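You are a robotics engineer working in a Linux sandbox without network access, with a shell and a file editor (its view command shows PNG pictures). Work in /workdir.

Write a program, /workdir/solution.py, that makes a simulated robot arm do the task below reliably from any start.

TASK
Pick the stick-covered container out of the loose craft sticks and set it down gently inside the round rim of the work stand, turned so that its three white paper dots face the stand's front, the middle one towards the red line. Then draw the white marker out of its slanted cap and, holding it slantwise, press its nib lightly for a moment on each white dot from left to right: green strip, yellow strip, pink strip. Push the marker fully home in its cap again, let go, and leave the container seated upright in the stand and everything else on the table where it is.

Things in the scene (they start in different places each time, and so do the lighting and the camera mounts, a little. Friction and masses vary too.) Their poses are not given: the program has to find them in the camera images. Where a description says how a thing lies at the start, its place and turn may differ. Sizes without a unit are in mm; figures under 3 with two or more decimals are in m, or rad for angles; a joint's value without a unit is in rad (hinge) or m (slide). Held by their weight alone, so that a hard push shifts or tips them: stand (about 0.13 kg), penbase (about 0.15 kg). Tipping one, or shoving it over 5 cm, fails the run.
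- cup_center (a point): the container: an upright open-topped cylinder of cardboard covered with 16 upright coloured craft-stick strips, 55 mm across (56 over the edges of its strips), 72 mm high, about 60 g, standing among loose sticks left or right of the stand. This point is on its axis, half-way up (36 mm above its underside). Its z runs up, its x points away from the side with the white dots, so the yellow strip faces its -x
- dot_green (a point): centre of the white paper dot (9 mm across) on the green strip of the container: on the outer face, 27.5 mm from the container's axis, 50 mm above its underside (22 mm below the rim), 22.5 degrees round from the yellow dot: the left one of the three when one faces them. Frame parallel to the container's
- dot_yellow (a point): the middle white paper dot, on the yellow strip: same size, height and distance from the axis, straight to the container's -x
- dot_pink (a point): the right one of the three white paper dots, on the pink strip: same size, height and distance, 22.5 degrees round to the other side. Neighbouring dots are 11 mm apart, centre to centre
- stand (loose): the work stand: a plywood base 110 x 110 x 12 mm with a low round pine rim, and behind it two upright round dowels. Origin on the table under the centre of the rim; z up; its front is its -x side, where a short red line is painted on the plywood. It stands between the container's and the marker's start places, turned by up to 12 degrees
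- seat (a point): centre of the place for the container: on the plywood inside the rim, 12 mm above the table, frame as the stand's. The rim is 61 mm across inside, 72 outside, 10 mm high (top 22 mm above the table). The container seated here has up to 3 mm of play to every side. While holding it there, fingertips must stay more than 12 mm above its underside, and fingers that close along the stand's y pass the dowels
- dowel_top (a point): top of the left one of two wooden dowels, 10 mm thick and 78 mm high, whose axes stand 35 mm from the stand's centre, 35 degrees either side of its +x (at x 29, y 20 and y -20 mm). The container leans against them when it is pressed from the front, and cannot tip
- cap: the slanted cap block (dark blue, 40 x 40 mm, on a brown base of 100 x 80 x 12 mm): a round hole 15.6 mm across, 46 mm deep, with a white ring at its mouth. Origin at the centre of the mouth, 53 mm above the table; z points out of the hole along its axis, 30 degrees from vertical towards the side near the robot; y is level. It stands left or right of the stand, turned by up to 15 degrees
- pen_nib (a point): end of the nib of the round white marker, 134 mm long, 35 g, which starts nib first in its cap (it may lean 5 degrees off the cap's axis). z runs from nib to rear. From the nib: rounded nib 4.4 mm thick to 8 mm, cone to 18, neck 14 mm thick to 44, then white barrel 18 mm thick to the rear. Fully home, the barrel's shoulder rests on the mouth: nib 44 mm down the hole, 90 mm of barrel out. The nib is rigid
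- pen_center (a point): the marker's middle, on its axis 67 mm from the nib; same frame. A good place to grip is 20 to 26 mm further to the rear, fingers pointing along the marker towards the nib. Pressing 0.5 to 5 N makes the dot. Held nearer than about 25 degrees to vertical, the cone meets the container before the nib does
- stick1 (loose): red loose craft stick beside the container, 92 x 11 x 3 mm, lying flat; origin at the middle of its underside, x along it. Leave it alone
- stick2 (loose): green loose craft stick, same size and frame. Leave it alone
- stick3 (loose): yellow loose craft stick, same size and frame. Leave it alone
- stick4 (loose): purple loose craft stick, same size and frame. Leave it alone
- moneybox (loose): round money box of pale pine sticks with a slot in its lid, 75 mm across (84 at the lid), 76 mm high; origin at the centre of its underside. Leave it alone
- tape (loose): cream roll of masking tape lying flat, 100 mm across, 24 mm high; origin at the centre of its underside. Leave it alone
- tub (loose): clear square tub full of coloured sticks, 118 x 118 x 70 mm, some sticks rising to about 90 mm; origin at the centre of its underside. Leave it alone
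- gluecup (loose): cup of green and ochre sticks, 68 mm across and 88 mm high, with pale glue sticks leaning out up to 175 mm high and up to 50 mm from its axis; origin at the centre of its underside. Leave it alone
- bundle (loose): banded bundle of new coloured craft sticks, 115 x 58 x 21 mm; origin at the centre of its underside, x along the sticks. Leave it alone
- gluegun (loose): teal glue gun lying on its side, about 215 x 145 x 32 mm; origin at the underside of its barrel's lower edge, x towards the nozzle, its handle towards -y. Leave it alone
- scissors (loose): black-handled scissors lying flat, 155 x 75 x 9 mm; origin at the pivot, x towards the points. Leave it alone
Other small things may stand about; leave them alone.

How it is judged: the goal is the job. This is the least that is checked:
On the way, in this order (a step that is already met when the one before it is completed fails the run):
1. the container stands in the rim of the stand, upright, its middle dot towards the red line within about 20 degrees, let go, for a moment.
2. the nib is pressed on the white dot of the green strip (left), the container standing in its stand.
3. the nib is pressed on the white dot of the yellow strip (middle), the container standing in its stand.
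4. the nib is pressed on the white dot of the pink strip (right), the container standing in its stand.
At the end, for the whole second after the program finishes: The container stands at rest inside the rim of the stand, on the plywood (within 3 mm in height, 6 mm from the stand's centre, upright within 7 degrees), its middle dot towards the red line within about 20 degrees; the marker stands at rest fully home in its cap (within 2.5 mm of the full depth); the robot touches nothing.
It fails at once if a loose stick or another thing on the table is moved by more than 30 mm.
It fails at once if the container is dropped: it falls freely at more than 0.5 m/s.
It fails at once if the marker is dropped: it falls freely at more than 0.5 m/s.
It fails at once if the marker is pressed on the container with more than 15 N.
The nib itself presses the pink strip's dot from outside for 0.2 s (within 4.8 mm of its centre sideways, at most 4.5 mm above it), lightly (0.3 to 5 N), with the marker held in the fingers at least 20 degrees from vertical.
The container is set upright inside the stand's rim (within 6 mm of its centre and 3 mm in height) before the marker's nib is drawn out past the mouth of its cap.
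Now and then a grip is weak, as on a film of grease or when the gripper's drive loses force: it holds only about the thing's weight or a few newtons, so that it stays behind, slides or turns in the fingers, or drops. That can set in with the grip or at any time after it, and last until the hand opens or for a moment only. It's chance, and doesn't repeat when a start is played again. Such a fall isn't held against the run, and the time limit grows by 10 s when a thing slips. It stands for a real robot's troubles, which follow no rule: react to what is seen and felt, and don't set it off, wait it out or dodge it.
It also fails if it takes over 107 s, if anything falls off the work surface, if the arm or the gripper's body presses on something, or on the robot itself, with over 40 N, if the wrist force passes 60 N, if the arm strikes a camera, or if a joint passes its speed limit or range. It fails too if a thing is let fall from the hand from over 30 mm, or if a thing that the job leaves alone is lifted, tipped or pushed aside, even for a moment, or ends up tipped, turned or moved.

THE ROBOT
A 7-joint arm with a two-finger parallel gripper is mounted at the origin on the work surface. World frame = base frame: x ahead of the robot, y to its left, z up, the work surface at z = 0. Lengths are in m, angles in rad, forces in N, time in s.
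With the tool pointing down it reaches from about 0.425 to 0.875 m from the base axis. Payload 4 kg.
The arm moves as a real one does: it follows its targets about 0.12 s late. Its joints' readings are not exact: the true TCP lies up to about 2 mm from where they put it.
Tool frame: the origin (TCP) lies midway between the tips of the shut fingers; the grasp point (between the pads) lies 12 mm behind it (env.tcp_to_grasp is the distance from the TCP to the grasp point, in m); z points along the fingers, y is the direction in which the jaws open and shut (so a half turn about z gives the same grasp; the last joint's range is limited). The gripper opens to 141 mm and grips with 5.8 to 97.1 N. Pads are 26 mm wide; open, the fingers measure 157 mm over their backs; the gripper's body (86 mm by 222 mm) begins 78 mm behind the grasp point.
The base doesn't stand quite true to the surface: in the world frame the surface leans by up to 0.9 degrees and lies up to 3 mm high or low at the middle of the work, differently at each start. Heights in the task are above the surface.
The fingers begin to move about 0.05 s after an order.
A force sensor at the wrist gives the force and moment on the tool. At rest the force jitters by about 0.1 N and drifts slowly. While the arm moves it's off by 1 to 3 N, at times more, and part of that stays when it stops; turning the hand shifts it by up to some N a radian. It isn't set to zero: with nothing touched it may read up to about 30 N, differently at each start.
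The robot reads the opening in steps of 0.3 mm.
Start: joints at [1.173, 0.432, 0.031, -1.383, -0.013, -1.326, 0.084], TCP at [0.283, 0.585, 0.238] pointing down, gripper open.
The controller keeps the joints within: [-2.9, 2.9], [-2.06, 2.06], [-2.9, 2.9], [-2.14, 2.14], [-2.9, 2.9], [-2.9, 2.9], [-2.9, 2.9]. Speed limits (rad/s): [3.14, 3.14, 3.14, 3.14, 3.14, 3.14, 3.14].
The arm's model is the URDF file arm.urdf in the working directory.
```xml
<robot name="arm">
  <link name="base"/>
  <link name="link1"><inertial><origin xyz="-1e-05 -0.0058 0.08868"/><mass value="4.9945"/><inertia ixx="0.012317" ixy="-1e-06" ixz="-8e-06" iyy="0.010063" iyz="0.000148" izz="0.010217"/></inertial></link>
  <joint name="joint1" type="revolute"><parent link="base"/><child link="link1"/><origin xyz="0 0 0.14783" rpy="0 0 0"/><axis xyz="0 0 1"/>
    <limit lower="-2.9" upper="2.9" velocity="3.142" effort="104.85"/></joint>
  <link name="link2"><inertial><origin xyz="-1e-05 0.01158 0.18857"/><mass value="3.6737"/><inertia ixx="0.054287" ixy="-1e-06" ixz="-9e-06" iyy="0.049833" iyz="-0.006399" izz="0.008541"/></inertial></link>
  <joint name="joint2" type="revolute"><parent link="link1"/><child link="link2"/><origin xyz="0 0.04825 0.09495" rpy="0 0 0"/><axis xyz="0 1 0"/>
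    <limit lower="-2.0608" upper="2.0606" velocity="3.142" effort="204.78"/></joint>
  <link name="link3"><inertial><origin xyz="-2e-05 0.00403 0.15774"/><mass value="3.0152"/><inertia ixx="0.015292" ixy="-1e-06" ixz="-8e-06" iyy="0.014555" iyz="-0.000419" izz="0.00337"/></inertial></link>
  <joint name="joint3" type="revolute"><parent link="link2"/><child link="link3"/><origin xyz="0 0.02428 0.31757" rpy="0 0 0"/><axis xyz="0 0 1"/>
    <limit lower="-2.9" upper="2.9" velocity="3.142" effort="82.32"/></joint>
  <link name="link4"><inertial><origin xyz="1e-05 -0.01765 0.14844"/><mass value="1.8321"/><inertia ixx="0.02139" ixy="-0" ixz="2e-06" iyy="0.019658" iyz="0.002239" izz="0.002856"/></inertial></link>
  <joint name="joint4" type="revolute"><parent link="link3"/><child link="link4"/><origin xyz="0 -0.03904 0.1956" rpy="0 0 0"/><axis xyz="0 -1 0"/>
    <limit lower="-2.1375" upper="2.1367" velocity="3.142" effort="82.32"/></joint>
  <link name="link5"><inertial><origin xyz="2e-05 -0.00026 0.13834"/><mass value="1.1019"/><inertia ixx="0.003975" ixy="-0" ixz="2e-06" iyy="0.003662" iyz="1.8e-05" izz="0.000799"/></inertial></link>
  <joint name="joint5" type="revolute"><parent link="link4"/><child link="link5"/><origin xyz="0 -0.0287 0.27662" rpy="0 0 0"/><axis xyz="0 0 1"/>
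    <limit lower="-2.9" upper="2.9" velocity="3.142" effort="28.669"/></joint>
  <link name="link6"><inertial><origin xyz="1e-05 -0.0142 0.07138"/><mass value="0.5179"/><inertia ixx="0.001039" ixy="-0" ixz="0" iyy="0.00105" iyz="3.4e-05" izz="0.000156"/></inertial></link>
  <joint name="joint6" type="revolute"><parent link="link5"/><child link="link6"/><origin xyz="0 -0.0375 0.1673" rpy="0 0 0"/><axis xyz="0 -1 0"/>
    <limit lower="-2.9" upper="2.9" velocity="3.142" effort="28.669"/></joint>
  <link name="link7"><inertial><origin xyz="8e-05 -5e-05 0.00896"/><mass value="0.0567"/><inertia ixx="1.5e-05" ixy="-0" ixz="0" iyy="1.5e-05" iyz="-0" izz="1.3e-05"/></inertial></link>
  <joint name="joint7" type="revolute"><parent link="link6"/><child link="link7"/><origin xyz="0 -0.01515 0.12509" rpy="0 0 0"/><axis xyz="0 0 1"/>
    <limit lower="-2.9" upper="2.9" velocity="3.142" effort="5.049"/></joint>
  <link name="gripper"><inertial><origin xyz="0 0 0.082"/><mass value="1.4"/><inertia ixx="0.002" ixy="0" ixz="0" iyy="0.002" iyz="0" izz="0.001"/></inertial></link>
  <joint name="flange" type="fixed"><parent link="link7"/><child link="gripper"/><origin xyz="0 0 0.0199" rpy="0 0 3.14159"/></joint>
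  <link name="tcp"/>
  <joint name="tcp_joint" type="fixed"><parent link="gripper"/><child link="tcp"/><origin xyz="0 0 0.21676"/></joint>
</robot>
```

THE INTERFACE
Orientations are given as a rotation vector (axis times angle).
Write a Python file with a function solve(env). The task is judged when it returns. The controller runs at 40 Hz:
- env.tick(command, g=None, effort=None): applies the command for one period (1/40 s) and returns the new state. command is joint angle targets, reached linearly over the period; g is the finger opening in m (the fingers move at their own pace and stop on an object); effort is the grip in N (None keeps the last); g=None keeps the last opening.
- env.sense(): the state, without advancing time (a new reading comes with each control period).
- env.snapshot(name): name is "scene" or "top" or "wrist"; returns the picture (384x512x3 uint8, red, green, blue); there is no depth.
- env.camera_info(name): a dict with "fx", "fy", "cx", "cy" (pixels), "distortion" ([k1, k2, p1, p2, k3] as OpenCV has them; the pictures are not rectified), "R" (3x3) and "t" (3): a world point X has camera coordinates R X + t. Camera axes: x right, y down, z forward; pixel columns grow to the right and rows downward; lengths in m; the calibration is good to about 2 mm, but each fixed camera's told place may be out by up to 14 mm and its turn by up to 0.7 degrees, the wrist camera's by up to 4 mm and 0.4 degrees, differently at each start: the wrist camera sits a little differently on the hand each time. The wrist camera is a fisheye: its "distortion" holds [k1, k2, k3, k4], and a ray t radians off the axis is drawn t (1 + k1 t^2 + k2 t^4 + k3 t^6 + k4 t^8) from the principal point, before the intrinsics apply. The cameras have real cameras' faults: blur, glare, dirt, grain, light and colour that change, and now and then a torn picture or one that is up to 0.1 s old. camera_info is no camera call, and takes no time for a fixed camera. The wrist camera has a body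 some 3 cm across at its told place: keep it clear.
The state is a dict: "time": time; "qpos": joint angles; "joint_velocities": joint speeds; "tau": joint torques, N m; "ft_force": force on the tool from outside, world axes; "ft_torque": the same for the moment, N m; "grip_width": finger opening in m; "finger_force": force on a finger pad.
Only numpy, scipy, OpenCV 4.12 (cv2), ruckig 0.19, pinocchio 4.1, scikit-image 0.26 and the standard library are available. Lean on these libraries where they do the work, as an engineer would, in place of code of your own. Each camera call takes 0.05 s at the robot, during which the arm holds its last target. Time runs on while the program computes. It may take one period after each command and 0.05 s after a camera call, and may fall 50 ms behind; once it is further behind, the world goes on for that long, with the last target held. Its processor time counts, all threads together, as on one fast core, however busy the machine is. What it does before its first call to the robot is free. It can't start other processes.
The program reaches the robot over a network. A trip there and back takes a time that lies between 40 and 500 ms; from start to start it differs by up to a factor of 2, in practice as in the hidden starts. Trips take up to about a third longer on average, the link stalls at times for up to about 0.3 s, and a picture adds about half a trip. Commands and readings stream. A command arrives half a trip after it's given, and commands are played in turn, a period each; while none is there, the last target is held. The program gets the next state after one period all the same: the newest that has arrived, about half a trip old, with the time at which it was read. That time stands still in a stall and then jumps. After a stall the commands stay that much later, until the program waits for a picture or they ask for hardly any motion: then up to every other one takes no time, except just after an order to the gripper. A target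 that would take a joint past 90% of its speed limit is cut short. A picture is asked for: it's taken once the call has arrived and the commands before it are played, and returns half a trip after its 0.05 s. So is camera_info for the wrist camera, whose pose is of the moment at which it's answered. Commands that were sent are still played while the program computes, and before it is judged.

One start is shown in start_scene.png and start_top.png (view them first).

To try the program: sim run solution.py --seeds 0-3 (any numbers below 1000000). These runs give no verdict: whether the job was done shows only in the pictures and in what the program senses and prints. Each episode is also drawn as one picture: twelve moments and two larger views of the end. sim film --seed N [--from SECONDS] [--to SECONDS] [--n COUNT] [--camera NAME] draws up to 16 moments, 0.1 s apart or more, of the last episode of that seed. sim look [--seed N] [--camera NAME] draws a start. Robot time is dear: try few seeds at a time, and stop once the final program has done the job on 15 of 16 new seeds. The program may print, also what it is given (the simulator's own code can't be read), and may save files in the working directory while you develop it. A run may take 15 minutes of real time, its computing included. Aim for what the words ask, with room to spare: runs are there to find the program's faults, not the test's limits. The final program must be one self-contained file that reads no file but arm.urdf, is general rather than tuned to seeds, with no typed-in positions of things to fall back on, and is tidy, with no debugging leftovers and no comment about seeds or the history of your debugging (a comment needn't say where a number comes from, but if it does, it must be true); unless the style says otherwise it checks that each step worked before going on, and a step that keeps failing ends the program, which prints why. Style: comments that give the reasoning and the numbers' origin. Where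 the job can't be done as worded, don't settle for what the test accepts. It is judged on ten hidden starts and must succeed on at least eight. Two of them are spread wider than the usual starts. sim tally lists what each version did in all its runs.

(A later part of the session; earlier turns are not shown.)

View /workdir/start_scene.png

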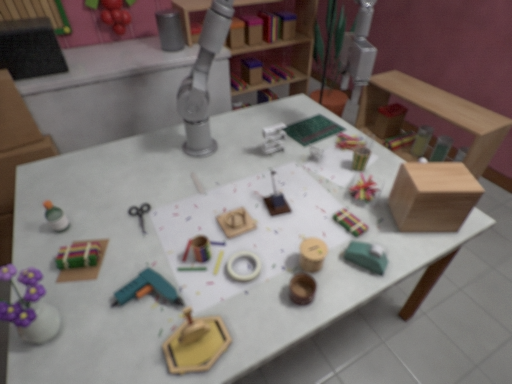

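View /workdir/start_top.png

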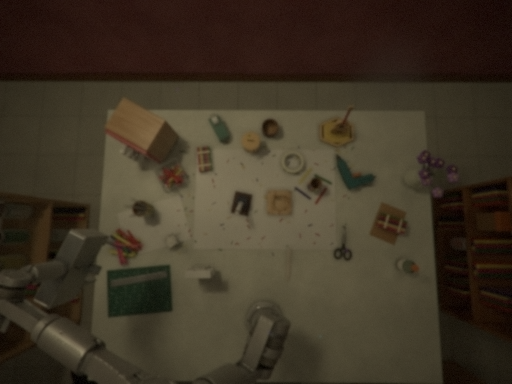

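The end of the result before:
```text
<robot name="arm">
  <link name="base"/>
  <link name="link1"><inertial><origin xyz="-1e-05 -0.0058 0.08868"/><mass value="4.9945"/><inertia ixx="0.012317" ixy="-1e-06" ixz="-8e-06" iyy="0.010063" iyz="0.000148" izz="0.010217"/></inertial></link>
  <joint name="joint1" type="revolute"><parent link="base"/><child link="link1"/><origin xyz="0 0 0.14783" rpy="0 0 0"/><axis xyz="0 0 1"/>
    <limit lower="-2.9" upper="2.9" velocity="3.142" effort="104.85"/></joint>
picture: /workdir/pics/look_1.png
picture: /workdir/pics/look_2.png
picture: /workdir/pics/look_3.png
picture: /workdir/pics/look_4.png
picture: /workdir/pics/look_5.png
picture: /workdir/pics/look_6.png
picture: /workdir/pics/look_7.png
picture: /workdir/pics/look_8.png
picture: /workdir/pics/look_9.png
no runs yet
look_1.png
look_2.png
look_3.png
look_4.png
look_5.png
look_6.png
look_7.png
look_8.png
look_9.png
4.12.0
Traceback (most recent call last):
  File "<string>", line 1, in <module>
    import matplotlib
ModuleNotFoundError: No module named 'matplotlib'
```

```bash
cd /workdir; python3 -c "
import cv2,numpy as np
I=[cv2.imread(f'pics/look_{i}.png') for i in range(1,10)]
print([i.shape for i in I])
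cv2.imwrite('m.png',np.vstack([np.hstack(I[0:8:2]),np.hstack(I[1:8:2])]))
"
```

View /workdir/m.png

View /workdir/pics/look_9.png

```text
[(384, 512, 3), (384, 512, 3), (384, 512, 3), (384, 512, 3), (384, 512, 3), (384, 512, 3), (384, 512, 3), (384, 512, 3), (384, 512, 3)]
```

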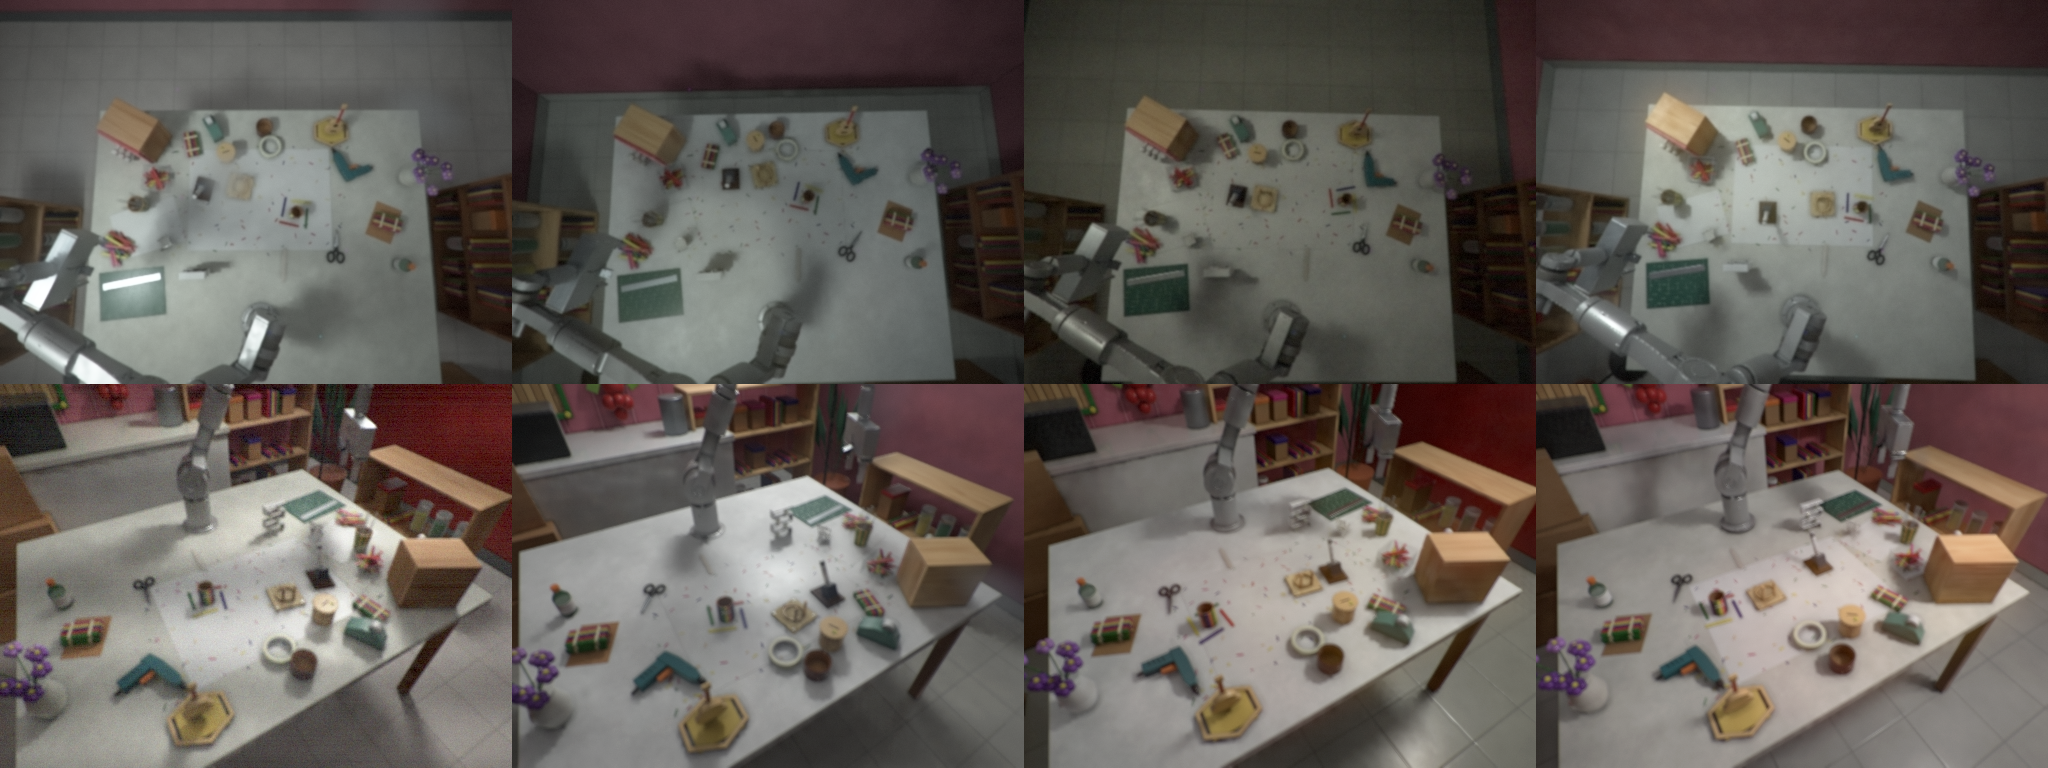

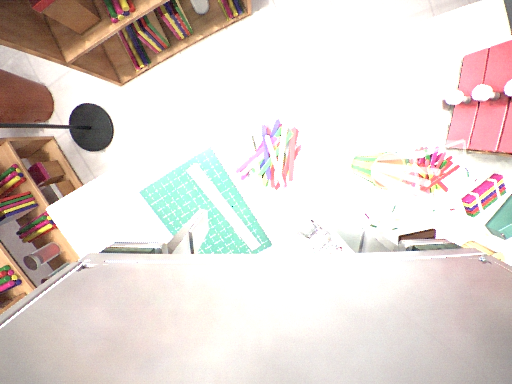

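```bash
cd /workdir; for s in 4 5 6 7 8 9 10 11 12 13 14 15; do sim look --seed $s --camera top >/dev/null; done; for s in 1 2 3 4 5 6; do sim look --seed $s --camera wrist >/dev/null; done; python3 -c "
import cv2,numpy as np
I=[cv2.resize(cv2.imread(f'pics/look_{i}.png')[100:270,150:380],None,fx=2,fy=2,interpolation=cv2.INTER_CUBIC) for i in range(10,22)]
cv2.imwrite('m.png',np.vstack([np.hstack(I[k:k+4]) for k in (0,4,8)]))
I=[cv2.imread(f'pics/look_{i}.png') for i in range(22,28)]
cv2.imwrite('m2.png',np.vstack([np.hstack(I[k:k+3]) for k in (0,3)]))
"
cat > p0.py <<'E'
import numpy as np
np.set_printoptions(precision=4,suppress=True)
def solve(env):
    print([a for a in dir(env) if not a.startswith('_')], env.tcp_to_grasp)
    print(env.sense())
    for n in ('top','scene','wrist'):
        c=env.camera_info(n); print(n,c, -np.array(c['R']).T@np.array(c['t']), env.sense()['time'])
E
sim run p0.py --seeds 0
```

View /workdir/m.png

View /workdir/m2.png

```text
seed 0: ran (1.42 s)
  peaks (forces smoothed over 0.04 s; joint_speed as a share of its limit): {'wrist_N': 0.1, 'joint_speed': 0.0}
  printed:
    ['IKError', 'camera_info', 'sense', 'snapshot', 'tcp_to_grasp', 'tick'] 0.0115
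    {'time': 0.0, 'qpos': array([ 1.1761,  0.4325,  0.0342, -1.3883, -0.0099, -1.3235,  0.0859]), 'joint_velocities': array([ 0.0022, -0.0007, -0.0006, -0.0005,  0.0001,  0.0013,  0.0001]), 'tau': array([ -0.1045, -44.2987,  -2.1691,  14.7845,  -1.2176,  -0.1057,
             0.015 ]), 'ft_force': array([  6.4381,  12.5139, -20.9696]), 'ft_torque': array([ 0.2962, -0.3726, -0.1344]), 'finger_force': 0.0, 'grip_width': 0.14060999999999998}
    top {'fx': 279.46666666666664, 'fy': 279.46666666666664, 'cx': 258.61466666666666, 'cy': 194.7, 'distortion': array([0., 0., 0., 0., 0.]), 'R': array([[-0.013 , -0.9999, -0.0072],
           [-0.9912,  0.0138, -0.1319],
           [ 0.132 ,  0.0054, -0.9912]]), 't': array([0.0131, 0.5485, 1.1943])} [ 0.3862 -0.0009  1.2563] 0.0
    scene {'fx': 313.704, 'fy': 313.30400000000003, 'cx': 260.084, 'cy': 197.78, 'distortion': array([-0.0497,  0.0605,  0.0004,  0.0007, -0.0203]), 'R': array([[ 0.4967,  0.8678,  0.013 ],
           [ 0.599 , -0.332 , -0.7287],
           [-0.6281,  0.3698, -0.6847]]), 't': array([-0.2801, -0.2478,  1.4566])} [ 1.2025 -0.3778  0.8203] 0.0
    wrist {'fx': 189.64000000000001, 'fy': 190.08, 'cx': 255.5, 'cy': 191.5, 'distortion': array([0.3497, 0.0012, 0.    , 0.    ]), 'R': array([[ 0.9017, -0.4323, -0.0046],
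           [-0.4163, -0.871 ,  0.261 ],
           [-0.1168, -0.2335, -0.9653]]), 't': array([0.0201, 0.5929, 0.6088])} [0.2998 0.6672 0.433 ] 0.0667
1 run
```

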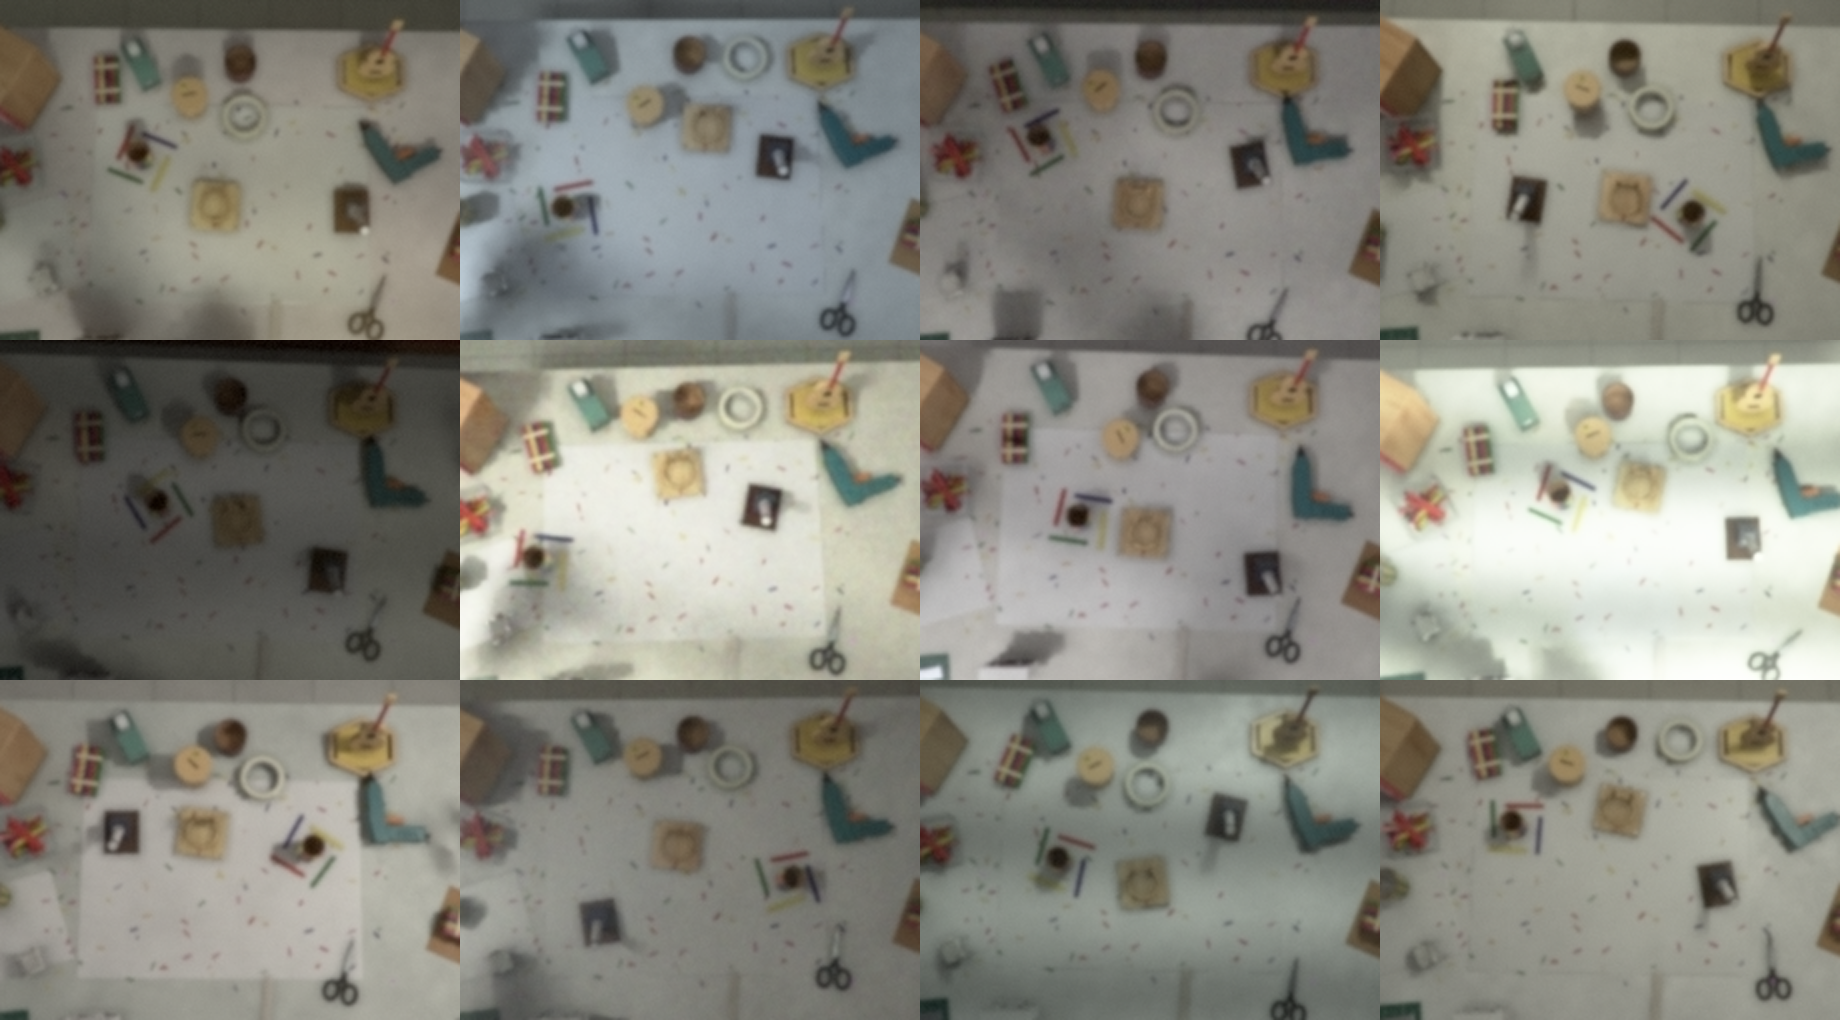

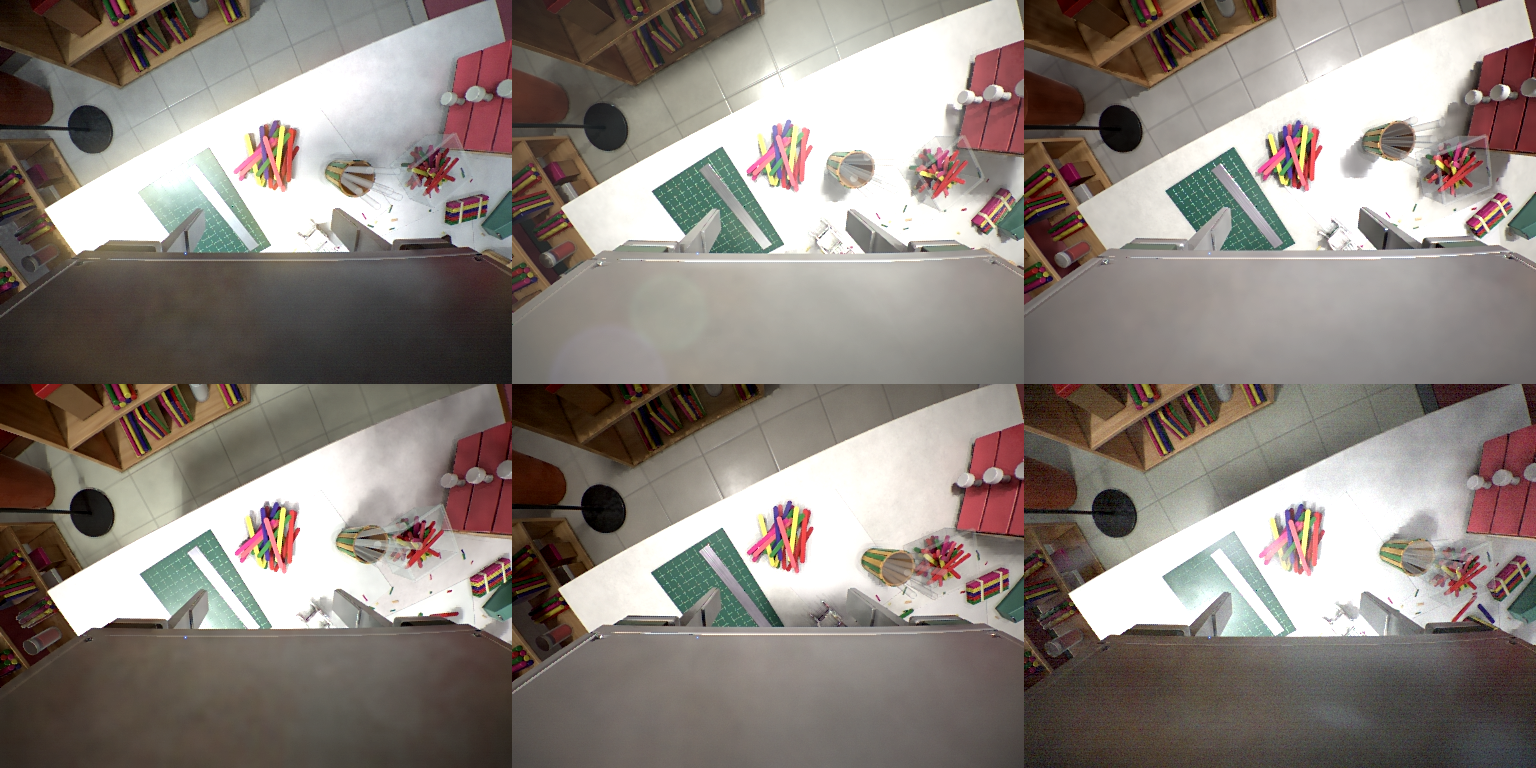

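```bash
cd /workdir; mkdir -p data; cat > kin.py <<'E'
import numpy as np, pinocchio as pin, cv2
from scipy.spatial.transform import Rotation as Rot
M=pin.buildModelFromUrdf('arm.urdf'); D=M.createData(); F=M.getFrameId('tcp')
LIM=np.array([2.9,2.06,2.9,2.14,2.9,2.9,2.9])-0.03
def fk(q):
    pin.framesForwardKinematics(M,D,np.asarray(q,float)); return D.oMf[F].homogeneous.copy()
def ik(T,q,it=60):
    q=np.array(q,float)
    for i in range(it):
        A=fk(q); e=np.r_[T[:3,3]-A[:3,3],pin.log3(T[:3,:3]@A[:3,:3].T)]
        if np.abs(e).max()<1e-6 and abs(q[2])<1e-3: break
        J=pin.computeFrameJacobian(M,D,q,F,pin.LOCAL_WORLD_ALIGNED)
        J=np.vstack([J,np.eye(7)[2]]); e=np.r_[e,-q[2]]
        dq=np.linalg.solve(J.T@J+1e-6*np.eye(7),J.T@e)
        q=q+dq*min(1,0.3/np.abs(dq).max())
    return q
def tool(p,yaw,tilt=0):
    T=np.eye(4); T[:3,:3]=Rot.from_euler('ZY',[yaw,np.pi-tilt]).as_matrix(); T[:3,3]=p; return T
E
python3 -c "
from kin import *
np.set_printoptions(precision=4,suppress=True)
q=np.array([ 1.1761,  0.4325,  0.0342, -1.3883, -0.0099, -1.3235,  0.0859]);T=fk(q);print(T)
R=np.array([[ 0.9017, -0.4323, -0.0046],[-0.4163, -0.871 ,  0.261 ],[-0.1168, -0.2335, -0.9653]]);C=np.eye(4);C[:3,:3]=R.T;C[:3,3]=[0.2998,0.6672,0.433 ]
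print(np.linalg.inv(T)@C)
for p,y,t in [((.42,0,.13),0,0),((.38,0,.13),0,0),((.38,0,.13),0,-.15),((.5,0,.3),0,0),((.5,0,.04),0,0),((.5,.3,.04),0,0),((.35,0,.25),0,0)]:
  print(p,ik(tool(p,y,t),q))
R=np.array([[-0.013 , -0.9999, -0.0072],[-0.9912,  0.0138, -0.1319],[ 0.132 ,  0.0054, -0.9912]]);c=np.array([ 0.3862, -0.0009,  1.2563])
for u,v,z in [(240,186,.012),(202,188,.012),(296,211,.072)]:
  d=R.T@[(u-258.6)/279.5,(v-194.7)/279.5,1];print(c+d*(z-c[2])/d[2])
"
```

```text
[[ 0.4323  0.9017 -0.0053  0.2779]
 [ 0.9017 -0.4323 -0.0006  0.5861]
 [-0.0029 -0.0045 -1.      0.236 ]
 [ 0.      0.      0.      1.    ]]
[[ 0.     -0.9661 -0.2583  0.082 ]
 [ 1.      0.     -0.     -0.0162]
 [ 0.0001 -0.2582  0.9661 -0.1972]
 [ 0.      0.      0.      1.    ]]
(0.42, 0, 0.13) [ 0.1142  0.1135  0.     -2.0856 -0.     -0.9426 -3.0274]
(0.38, 0, 0.13) [ 0.1263  0.0389  0.     -2.1683 -0.     -0.9344 -3.0153]
(0.38, 0, 0.13) [ 0.1105  0.1442 -0.     -2.0583  0.0186 -1.0883 -3.041 ]
(0.5, 0, 0.3) [ 0.0959  0.1232  0.     -1.6525 -0.     -1.3659 -3.0457]
(0.5, 0, 0.04) [ 0.0959  0.3758  0.     -1.9948 -0.     -0.771  -3.0457]
(0.5, 0.3, 0.04) [ 0.6226  0.5003  0.     -1.7863  0.     -0.855  -2.519 ]
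(0.35, 0, 0.25) [ 0.1372 -0.1466  0.     -2.0352 -0.     -1.2531 -3.0044]
[0.5927 0.0893 0.012 ]
[0.586  0.2609 0.012 ]
[ 0.472 -0.152  0.072]
```

```bash
cd /workdir; sed -i "s/Rot.from_euler('ZY',\[yaw,np.pi-tilt\])/Rot.from_euler('ZYX',[yaw,-tilt,np.pi])/" kin.py
cat kin.py > p1.py; cat >> p1.py <<'E'
import pickle
np.set_printoptions(precision=4,suppress=True)
def solve(env):
    q=env.sense()['qpos'].copy(); log=[]; out=[]
    def tick(q,g=None):
        s=env.tick(q,g); log.append((q.copy(),s)); return s
    def go(T,g=None):
        nonlocal q
        q1=ik(T,q); n=int(max(0.8,np.abs(q1-q).max()/1.0)*40)
        print(q1)
        for i in range(1,n+1):
            u=i/n; tick(q+(q1-q)*(10*u**3-15*u**4+6*u**5),g)
        q=q1
        for i in range(12): tick(q)
    def snap():
        t0=env.sense()['time']; im=env.snapshot('wrist'); t1=env.sense()['time']; c=env.camera_info('wrist'); s=tick(q)
        C=np.eye(4);C[:3,:3]=c['R'];C[:3,3]=c['t']
        X=np.linalg.inv(C@fk(s['qpos']))
        print(t0,t1,s['time'],X[:3,3],Rot.from_matrix(X[:3,:3]).as_rotvec(),s['qpos']-q,s['ft_force'])
        out.append((im,c,s,q.copy()))
    snap()
    go(tool((.3,.55,.32),1.1))
    go(tool((.5,0,.30),0)); snap()
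    go(tool((.5,0.26,.17),0)); snap()
    go(tool((.55,0.26,.16),1.57),0.04); snap()
    go(tool((.52,0.09,.11),0),0.14); snap()
    go(tool((.5,0.09,.11),-1.57)); snap()
    go(tool((.47,-0.15,.11),0)); snap()
    go(tool((.47,-0.05,.10),1.57)); snap()
    go(tool((.58,-0.15,.10),0),0.0); snap()
    pickle.dump((out,log),open('data/p1.pk','wb'))
    cv2.imwrite('m.png',np.vstack([np.hstack([o[0][...,::-1] for o in out[k:k+3]]) for k in (0,3,6)]))
E
sim run p1.py --seeds 0
```

View /workdir/m.png

```text
seed 0: ran (19.57 s, 0.06 s of it while the program computed)
  peaks (forces smoothed over 0.04 s; joint_speed as a share of its limit): {'wrist_N': 6.21, 'joint_speed': 0.61}
  printed:
    0.0 0.1667 0.3583 [ 0.082  -0.016  -0.1971] [-0.205  -0.2051  1.5612] [ 0.0002 -0.      0.     -0.      0.      0.     -0.    ] [  6.2985  12.2757 -20.9539]
    [ 1.1479  0.3638  0.     -1.2986 -0.     -1.4792  0.0479]
    [ 0.0959  0.1232 -0.     -1.6525 -0.     -1.3659  0.0959]
    2.8083 3.0667 3.2083 [ 0.082  -0.0161 -0.1971] [-0.205  -0.205   1.5611] [ 0.0021 -0.0004  0.0031  0.0004  0.0008  0.0022 -0.0011] [  7.1303  11.7465 -21.144 ]
    [ 0.5645  0.325   0.     -1.7064  0.     -1.1102  0.5645]
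    4.325 4.55 4.7 [ 0.082  -0.0161 -0.1972] [-0.2049 -0.2051  1.5612] [-0.0007 -0.0004  0.0002  0.0002  0.0002 -0.0001  0.    ] [  6.9676  11.859  -20.9749]
    [ 0.5203  0.4127  0.     -1.6032  0.     -1.1257 -1.0497]
    6.6 6.85 7.0083 [ 0.082  -0.0161 -0.1971] [-0.205  -0.2051  1.5609] [-0.      0.      0.     -0.0003  0.0001  0.0002 -0.0012] [  5.7471  12.6391 -21.0007]
    [ 0.2622  0.325   0.     -1.8642 -0.     -0.9524  0.2622]
    8.6 8.8333 8.9833 [ 0.0821 -0.016  -0.1971] [-0.205  -0.2051  1.5615] [ 0.0028  0.0002 -0.0009  0.0004 -0.0009  0.0002  0.0015] [  6.9371  11.8226 -20.808 ]
    [ 0.2724  0.2921 -0.     -1.9113  0.     -0.9382  1.8424]
    10.8417 11.1167 11.275 [ 0.082  -0.0161 -0.1971] [-0.2049 -0.2052  1.5612] [ 0.     -0.0001 -0.0001  0.      0.0001  0.0008  0.    ] [  6.1731  10.6758 -21.1168]
    [-0.2118  0.2674  0.     -1.9458  0.     -0.9284 -0.2118]
    13.6167 13.8583 14.0167 [ 0.082  -0.0159 -0.1971] [-0.205  -0.2051  1.5613] [ 0.0036 -0.      0.0004 -0.      0.0002  0.0002 -0.0011] [  6.8309  11.9324 -20.8427]
    [-0.0046  0.2456  0.     -2.0042 -0.     -0.8918 -1.5745]
    15.675 15.9083 16.0417 [ 0.082  -0.0161 -0.1971] [-0.205  -0.2051  1.5612] [-0.0001 -0.0001  0.0004  0.      0.0002 -0.     -0.0001] [  6.1305  12.5118 -21.0028]
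    [-0.1731  0.4542  0.     -1.6937  0.     -0.9937 -0.1731]
    17.7417 18.0083 18.15 [ 0.082  -0.0164 -0.1972] [-0.205  -0.2051  1.5609] [ 0.0025 -0.0003 -0.0002 -0.0004  0.0002  0.0004  0.0017] [  7.0437  11.5667 -21.0742]
seed 0 drawn, picture: /workdir/pics/film_2_0.png
1 run
```

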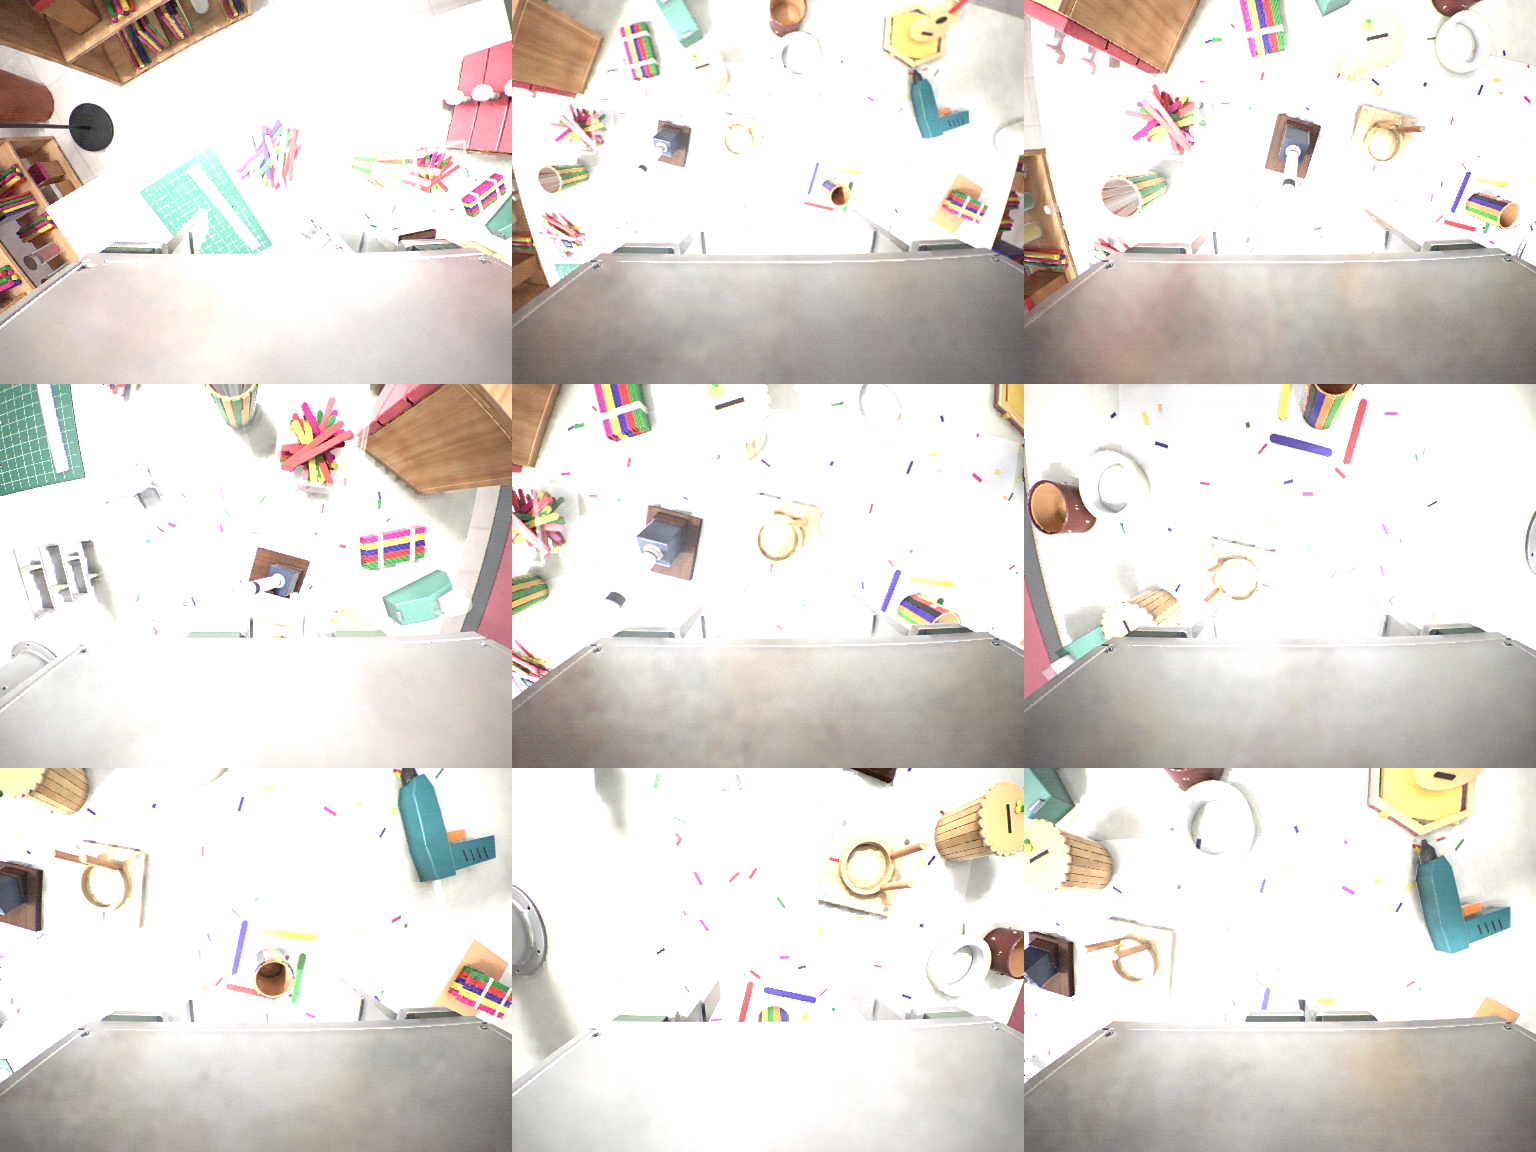

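```bash
cd /workdir; python3 -c "
import cv2,numpy as np,pickle
out,log=pickle.load(open('data/p1.pk','rb'))
L=[(2,270,150),(3,275,195),(4,140,175),(4,275,145),(5,215,190),(7,350,100),(2,465,205),(4,410,215),(6,272,205),(5,300,50),(6,100,110),(8,280,215)]
I=[cv2.resize(cv2.getRectSubPix(out[k][0][...,::-1].copy(),(110,110),(u,v)),None,fx=4,fy=4,interpolation=cv2.INTER_CUBIC) for k,u,v in L]
cv2.imwrite('m.png',np.vstack([np.hstack(I[k:k+4]) for k in (0,4,8)]))
np.set_printoptions(precision=3,suppress=True,linewidth=200)
for q,s in log[60:200:2]: print(round(s['time'],3),s['ft_force'],s['ft_torque'],np.abs(s['joint_velocities']).max().round(3))
"
```

View /workdir/m.png

View /workdir/pics/film_2_0.png

```text
1.833 [  3.22   15.293 -20.647] [ 0.517 -0.051 -0.122] 0.404
1.908 [  5.209  14.462 -20.535] [ 0.512 -0.179 -0.087] 0.695
1.958 [  4.563  15.379 -21.133] [ 0.687 -0.037 -0.118] 0.938
1.992 [  3.955  17.863 -20.617] [ 0.724 -0.054 -0.092] 1.122
2.058 [  6.511  16.661 -20.512] [ 0.632 -0.277 -0.108] 1.451
2.1 [  6.753  16.296 -19.196] [ 0.599 -0.38  -0.08 ] 1.605
2.15 [  7.226  16.553 -21.722] [ 0.524 -0.468 -0.097] 1.746
2.208 [  6.045  13.238 -20.507] [ 0.365 -0.477 -0.086] 1.845
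2.267 [ 10.395  13.39  -19.902] [ 0.176 -0.631 -0.08 ] 1.743
2.3 [ 10.342  11.478 -19.162] [-0.042 -0.589 -0.09 ] 1.743
2.358 [  8.606  10.899 -21.444] [ 0.038 -0.505 -0.075] 1.624
2.4 [  9.336   8.799 -22.397] [-0.074 -0.455 -0.065] 1.506
2.458 [  7.738   8.12  -21.978] [-0.181 -0.343 -0.056] 1.264
2.492 [  6.367   7.979 -21.827] [-0.205 -0.302 -0.042] 1.104
2.558 [  7.365   7.862 -20.534] [-0.175 -0.26  -0.055] 0.764
2.6 [  5.463   7.053 -21.584] [-0.173 -0.104 -0.06 ] 0.556
2.667 [  6.487   9.447 -21.409] [-0.026 -0.161 -0.034] 0.269
2.708 [  6.525  10.241 -21.492] [ 0.021 -0.153 -0.049] 0.139
2.758 [  7.165  11.001 -21.33 ] [ 0.094 -0.183 -0.027] 0.05
2.808 [  7.129  11.472 -21.162] [ 0.164 -0.176 -0.023] 0.044
3.258 [  7.292  11.755 -21.123] [ 0.186 -0.204 -0.05 ] 0.012
3.308 [  7.293  11.665 -21.158] [ 0.201 -0.213 -0.039] 0.017
3.358 [  7.015  11.631 -21.162] [ 0.193 -0.19  -0.034] 0.009
3.4 [  6.972  12.    -20.83 ] [ 0.244 -0.209 -0.033] 0.013
3.45 [  6.788  11.703 -20.847] [ 0.196 -0.189 -0.04 ] 0.026
3.492 [  6.98   11.991 -20.887] [ 0.199 -0.19  -0.027] 0.05
3.558 [  7.137  10.959 -19.774] [ 0.161 -0.193 -0.026] 0.175
3.617 [  3.899   6.727 -20.804] [-0.189  0.078 -0.026] 0.509
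3.658 [  6.311   7.411 -19.967] [-0.141 -0.189 -0.032] 0.523
3.708 [  7.061   8.848 -19.402] [ 0.12  -0.223 -0.035] 0.686
3.758 [  8.349   8.926 -18.924] [-0.045 -0.243 -0.032] 0.852
3.808 [  8.506   9.346 -20.635] [ 0.017 -0.259 -0.037] 0.973
3.858 [  8.104  11.125 -20.989] [ 0.124 -0.224 -0.026] 1.034
3.908 [ 10.068  11.105 -21.87 ] [ 0.137 -0.368 -0.035] 1.069
3.958 [  7.785  15.865 -22.332] [ 0.537 -0.287 -0.013] 1.086
4.0 [  7.034  13.48  -22.62 ] [ 0.299 -0.3   -0.015] 0.98
4.058 [  7.127  15.888 -21.09 ] [ 0.66  -0.157 -0.039] 0.688
4.117 [  7.183  13.512 -22.507] [ 0.478 -0.15  -0.05 ] 0.488
4.158 [  6.331  13.45  -22.96 ] [ 0.536 -0.104 -0.037] 0.325
4.192 [  6.98   13.255 -21.973] [ 0.41  -0.133 -0.033] 0.227
4.25 [  6.834  12.727 -21.297] [ 0.341 -0.153 -0.036] 0.104
4.3 [  7.112  12.314 -21.217] [ 0.253 -0.183 -0.02 ] 0.051
4.7 [  6.968  11.859 -20.975] [ 0.209 -0.181 -0.024] 0.003
4.75 [  7.021  11.711 -20.865] [ 0.209 -0.193 -0.04 ] 0.002
4.8 [  7.08   11.851 -21.118] [ 0.21  -0.187 -0.018] 0.001
4.85 [  7.061  11.718 -21.105] [ 0.205 -0.192 -0.039] 0.002
4.9 [  7.1    11.86  -21.073] [ 0.186 -0.207 -0.033] 0.001
4.95 [  7.115  11.895 -21.072] [ 0.208 -0.191 -0.032] 0.003
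5.0 [  7.024  11.819 -20.963] [ 0.215 -0.199 -0.029] 0.051
5.017 [  7.04   11.709 -21.023] [ 0.206 -0.189 -0.036] 0.085
5.075 [  7.158  11.493 -21.212] [ 0.194 -0.206 -0.048] 0.186
5.15 [  6.224  11.585 -21.368] [ 0.199 -0.195 -0.032] 0.384
5.192 [  6.776  11.103 -20.929] [ 0.229 -0.204 -0.045] 0.51
5.25 [  6.716  10.845 -20.951] [ 0.208 -0.181 -0.056] 0.705
5.292 [  7.106  11.487 -21.354] [ 0.203 -0.192 -0.063] 0.849
5.358 [  6.82   12.192 -20.649] [ 0.219 -0.217 -0.079] 1.08
5.408 [  6.265  12.825 -21.815] [ 0.239 -0.221 -0.062] 1.246
5.458 [  6.18   11.978 -20.687] [ 0.229 -0.229 -0.081] 1.397
5.492 [  6.527  11.665 -20.288] [ 0.233 -0.254 -0.078] 1.491
5.55 [  6.71   12.734 -19.797] [ 0.242 -0.267 -0.079] 1.632
5.6 [  6.54   12.573 -20.483] [ 0.225 -0.281 -0.089] 1.727
5.642 [  5.798  12.274 -20.942] [ 0.229 -0.299 -0.107] 1.789
5.683 [  7.21   13.07  -20.058] [ 0.241 -0.303 -0.108] 1.831
5.758 [  6.661  11.595 -20.697] [ 0.278 -0.327 -0.113] 1.864
5.783 [  7.049  11.301 -20.211] [ 0.291 -0.338 -0.101] 1.87
5.85 [  6.682  12.153 -21.238] [ 0.29  -0.367 -0.115] 1.861
5.9 [  6.381  11.236 -20.103] [ 0.292 -0.352 -0.119] 1.826
5.933 [  7.446  12.953 -20.077] [ 0.314 -0.375 -0.127] 1.669
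5.992 [  7.263  13.216 -20.631] [ 0.323 -0.407 -0.128] 1.543
6.05 [  6.312  12.656 -20.821] [ 0.327 -0.397 -0.115] 1.376
```

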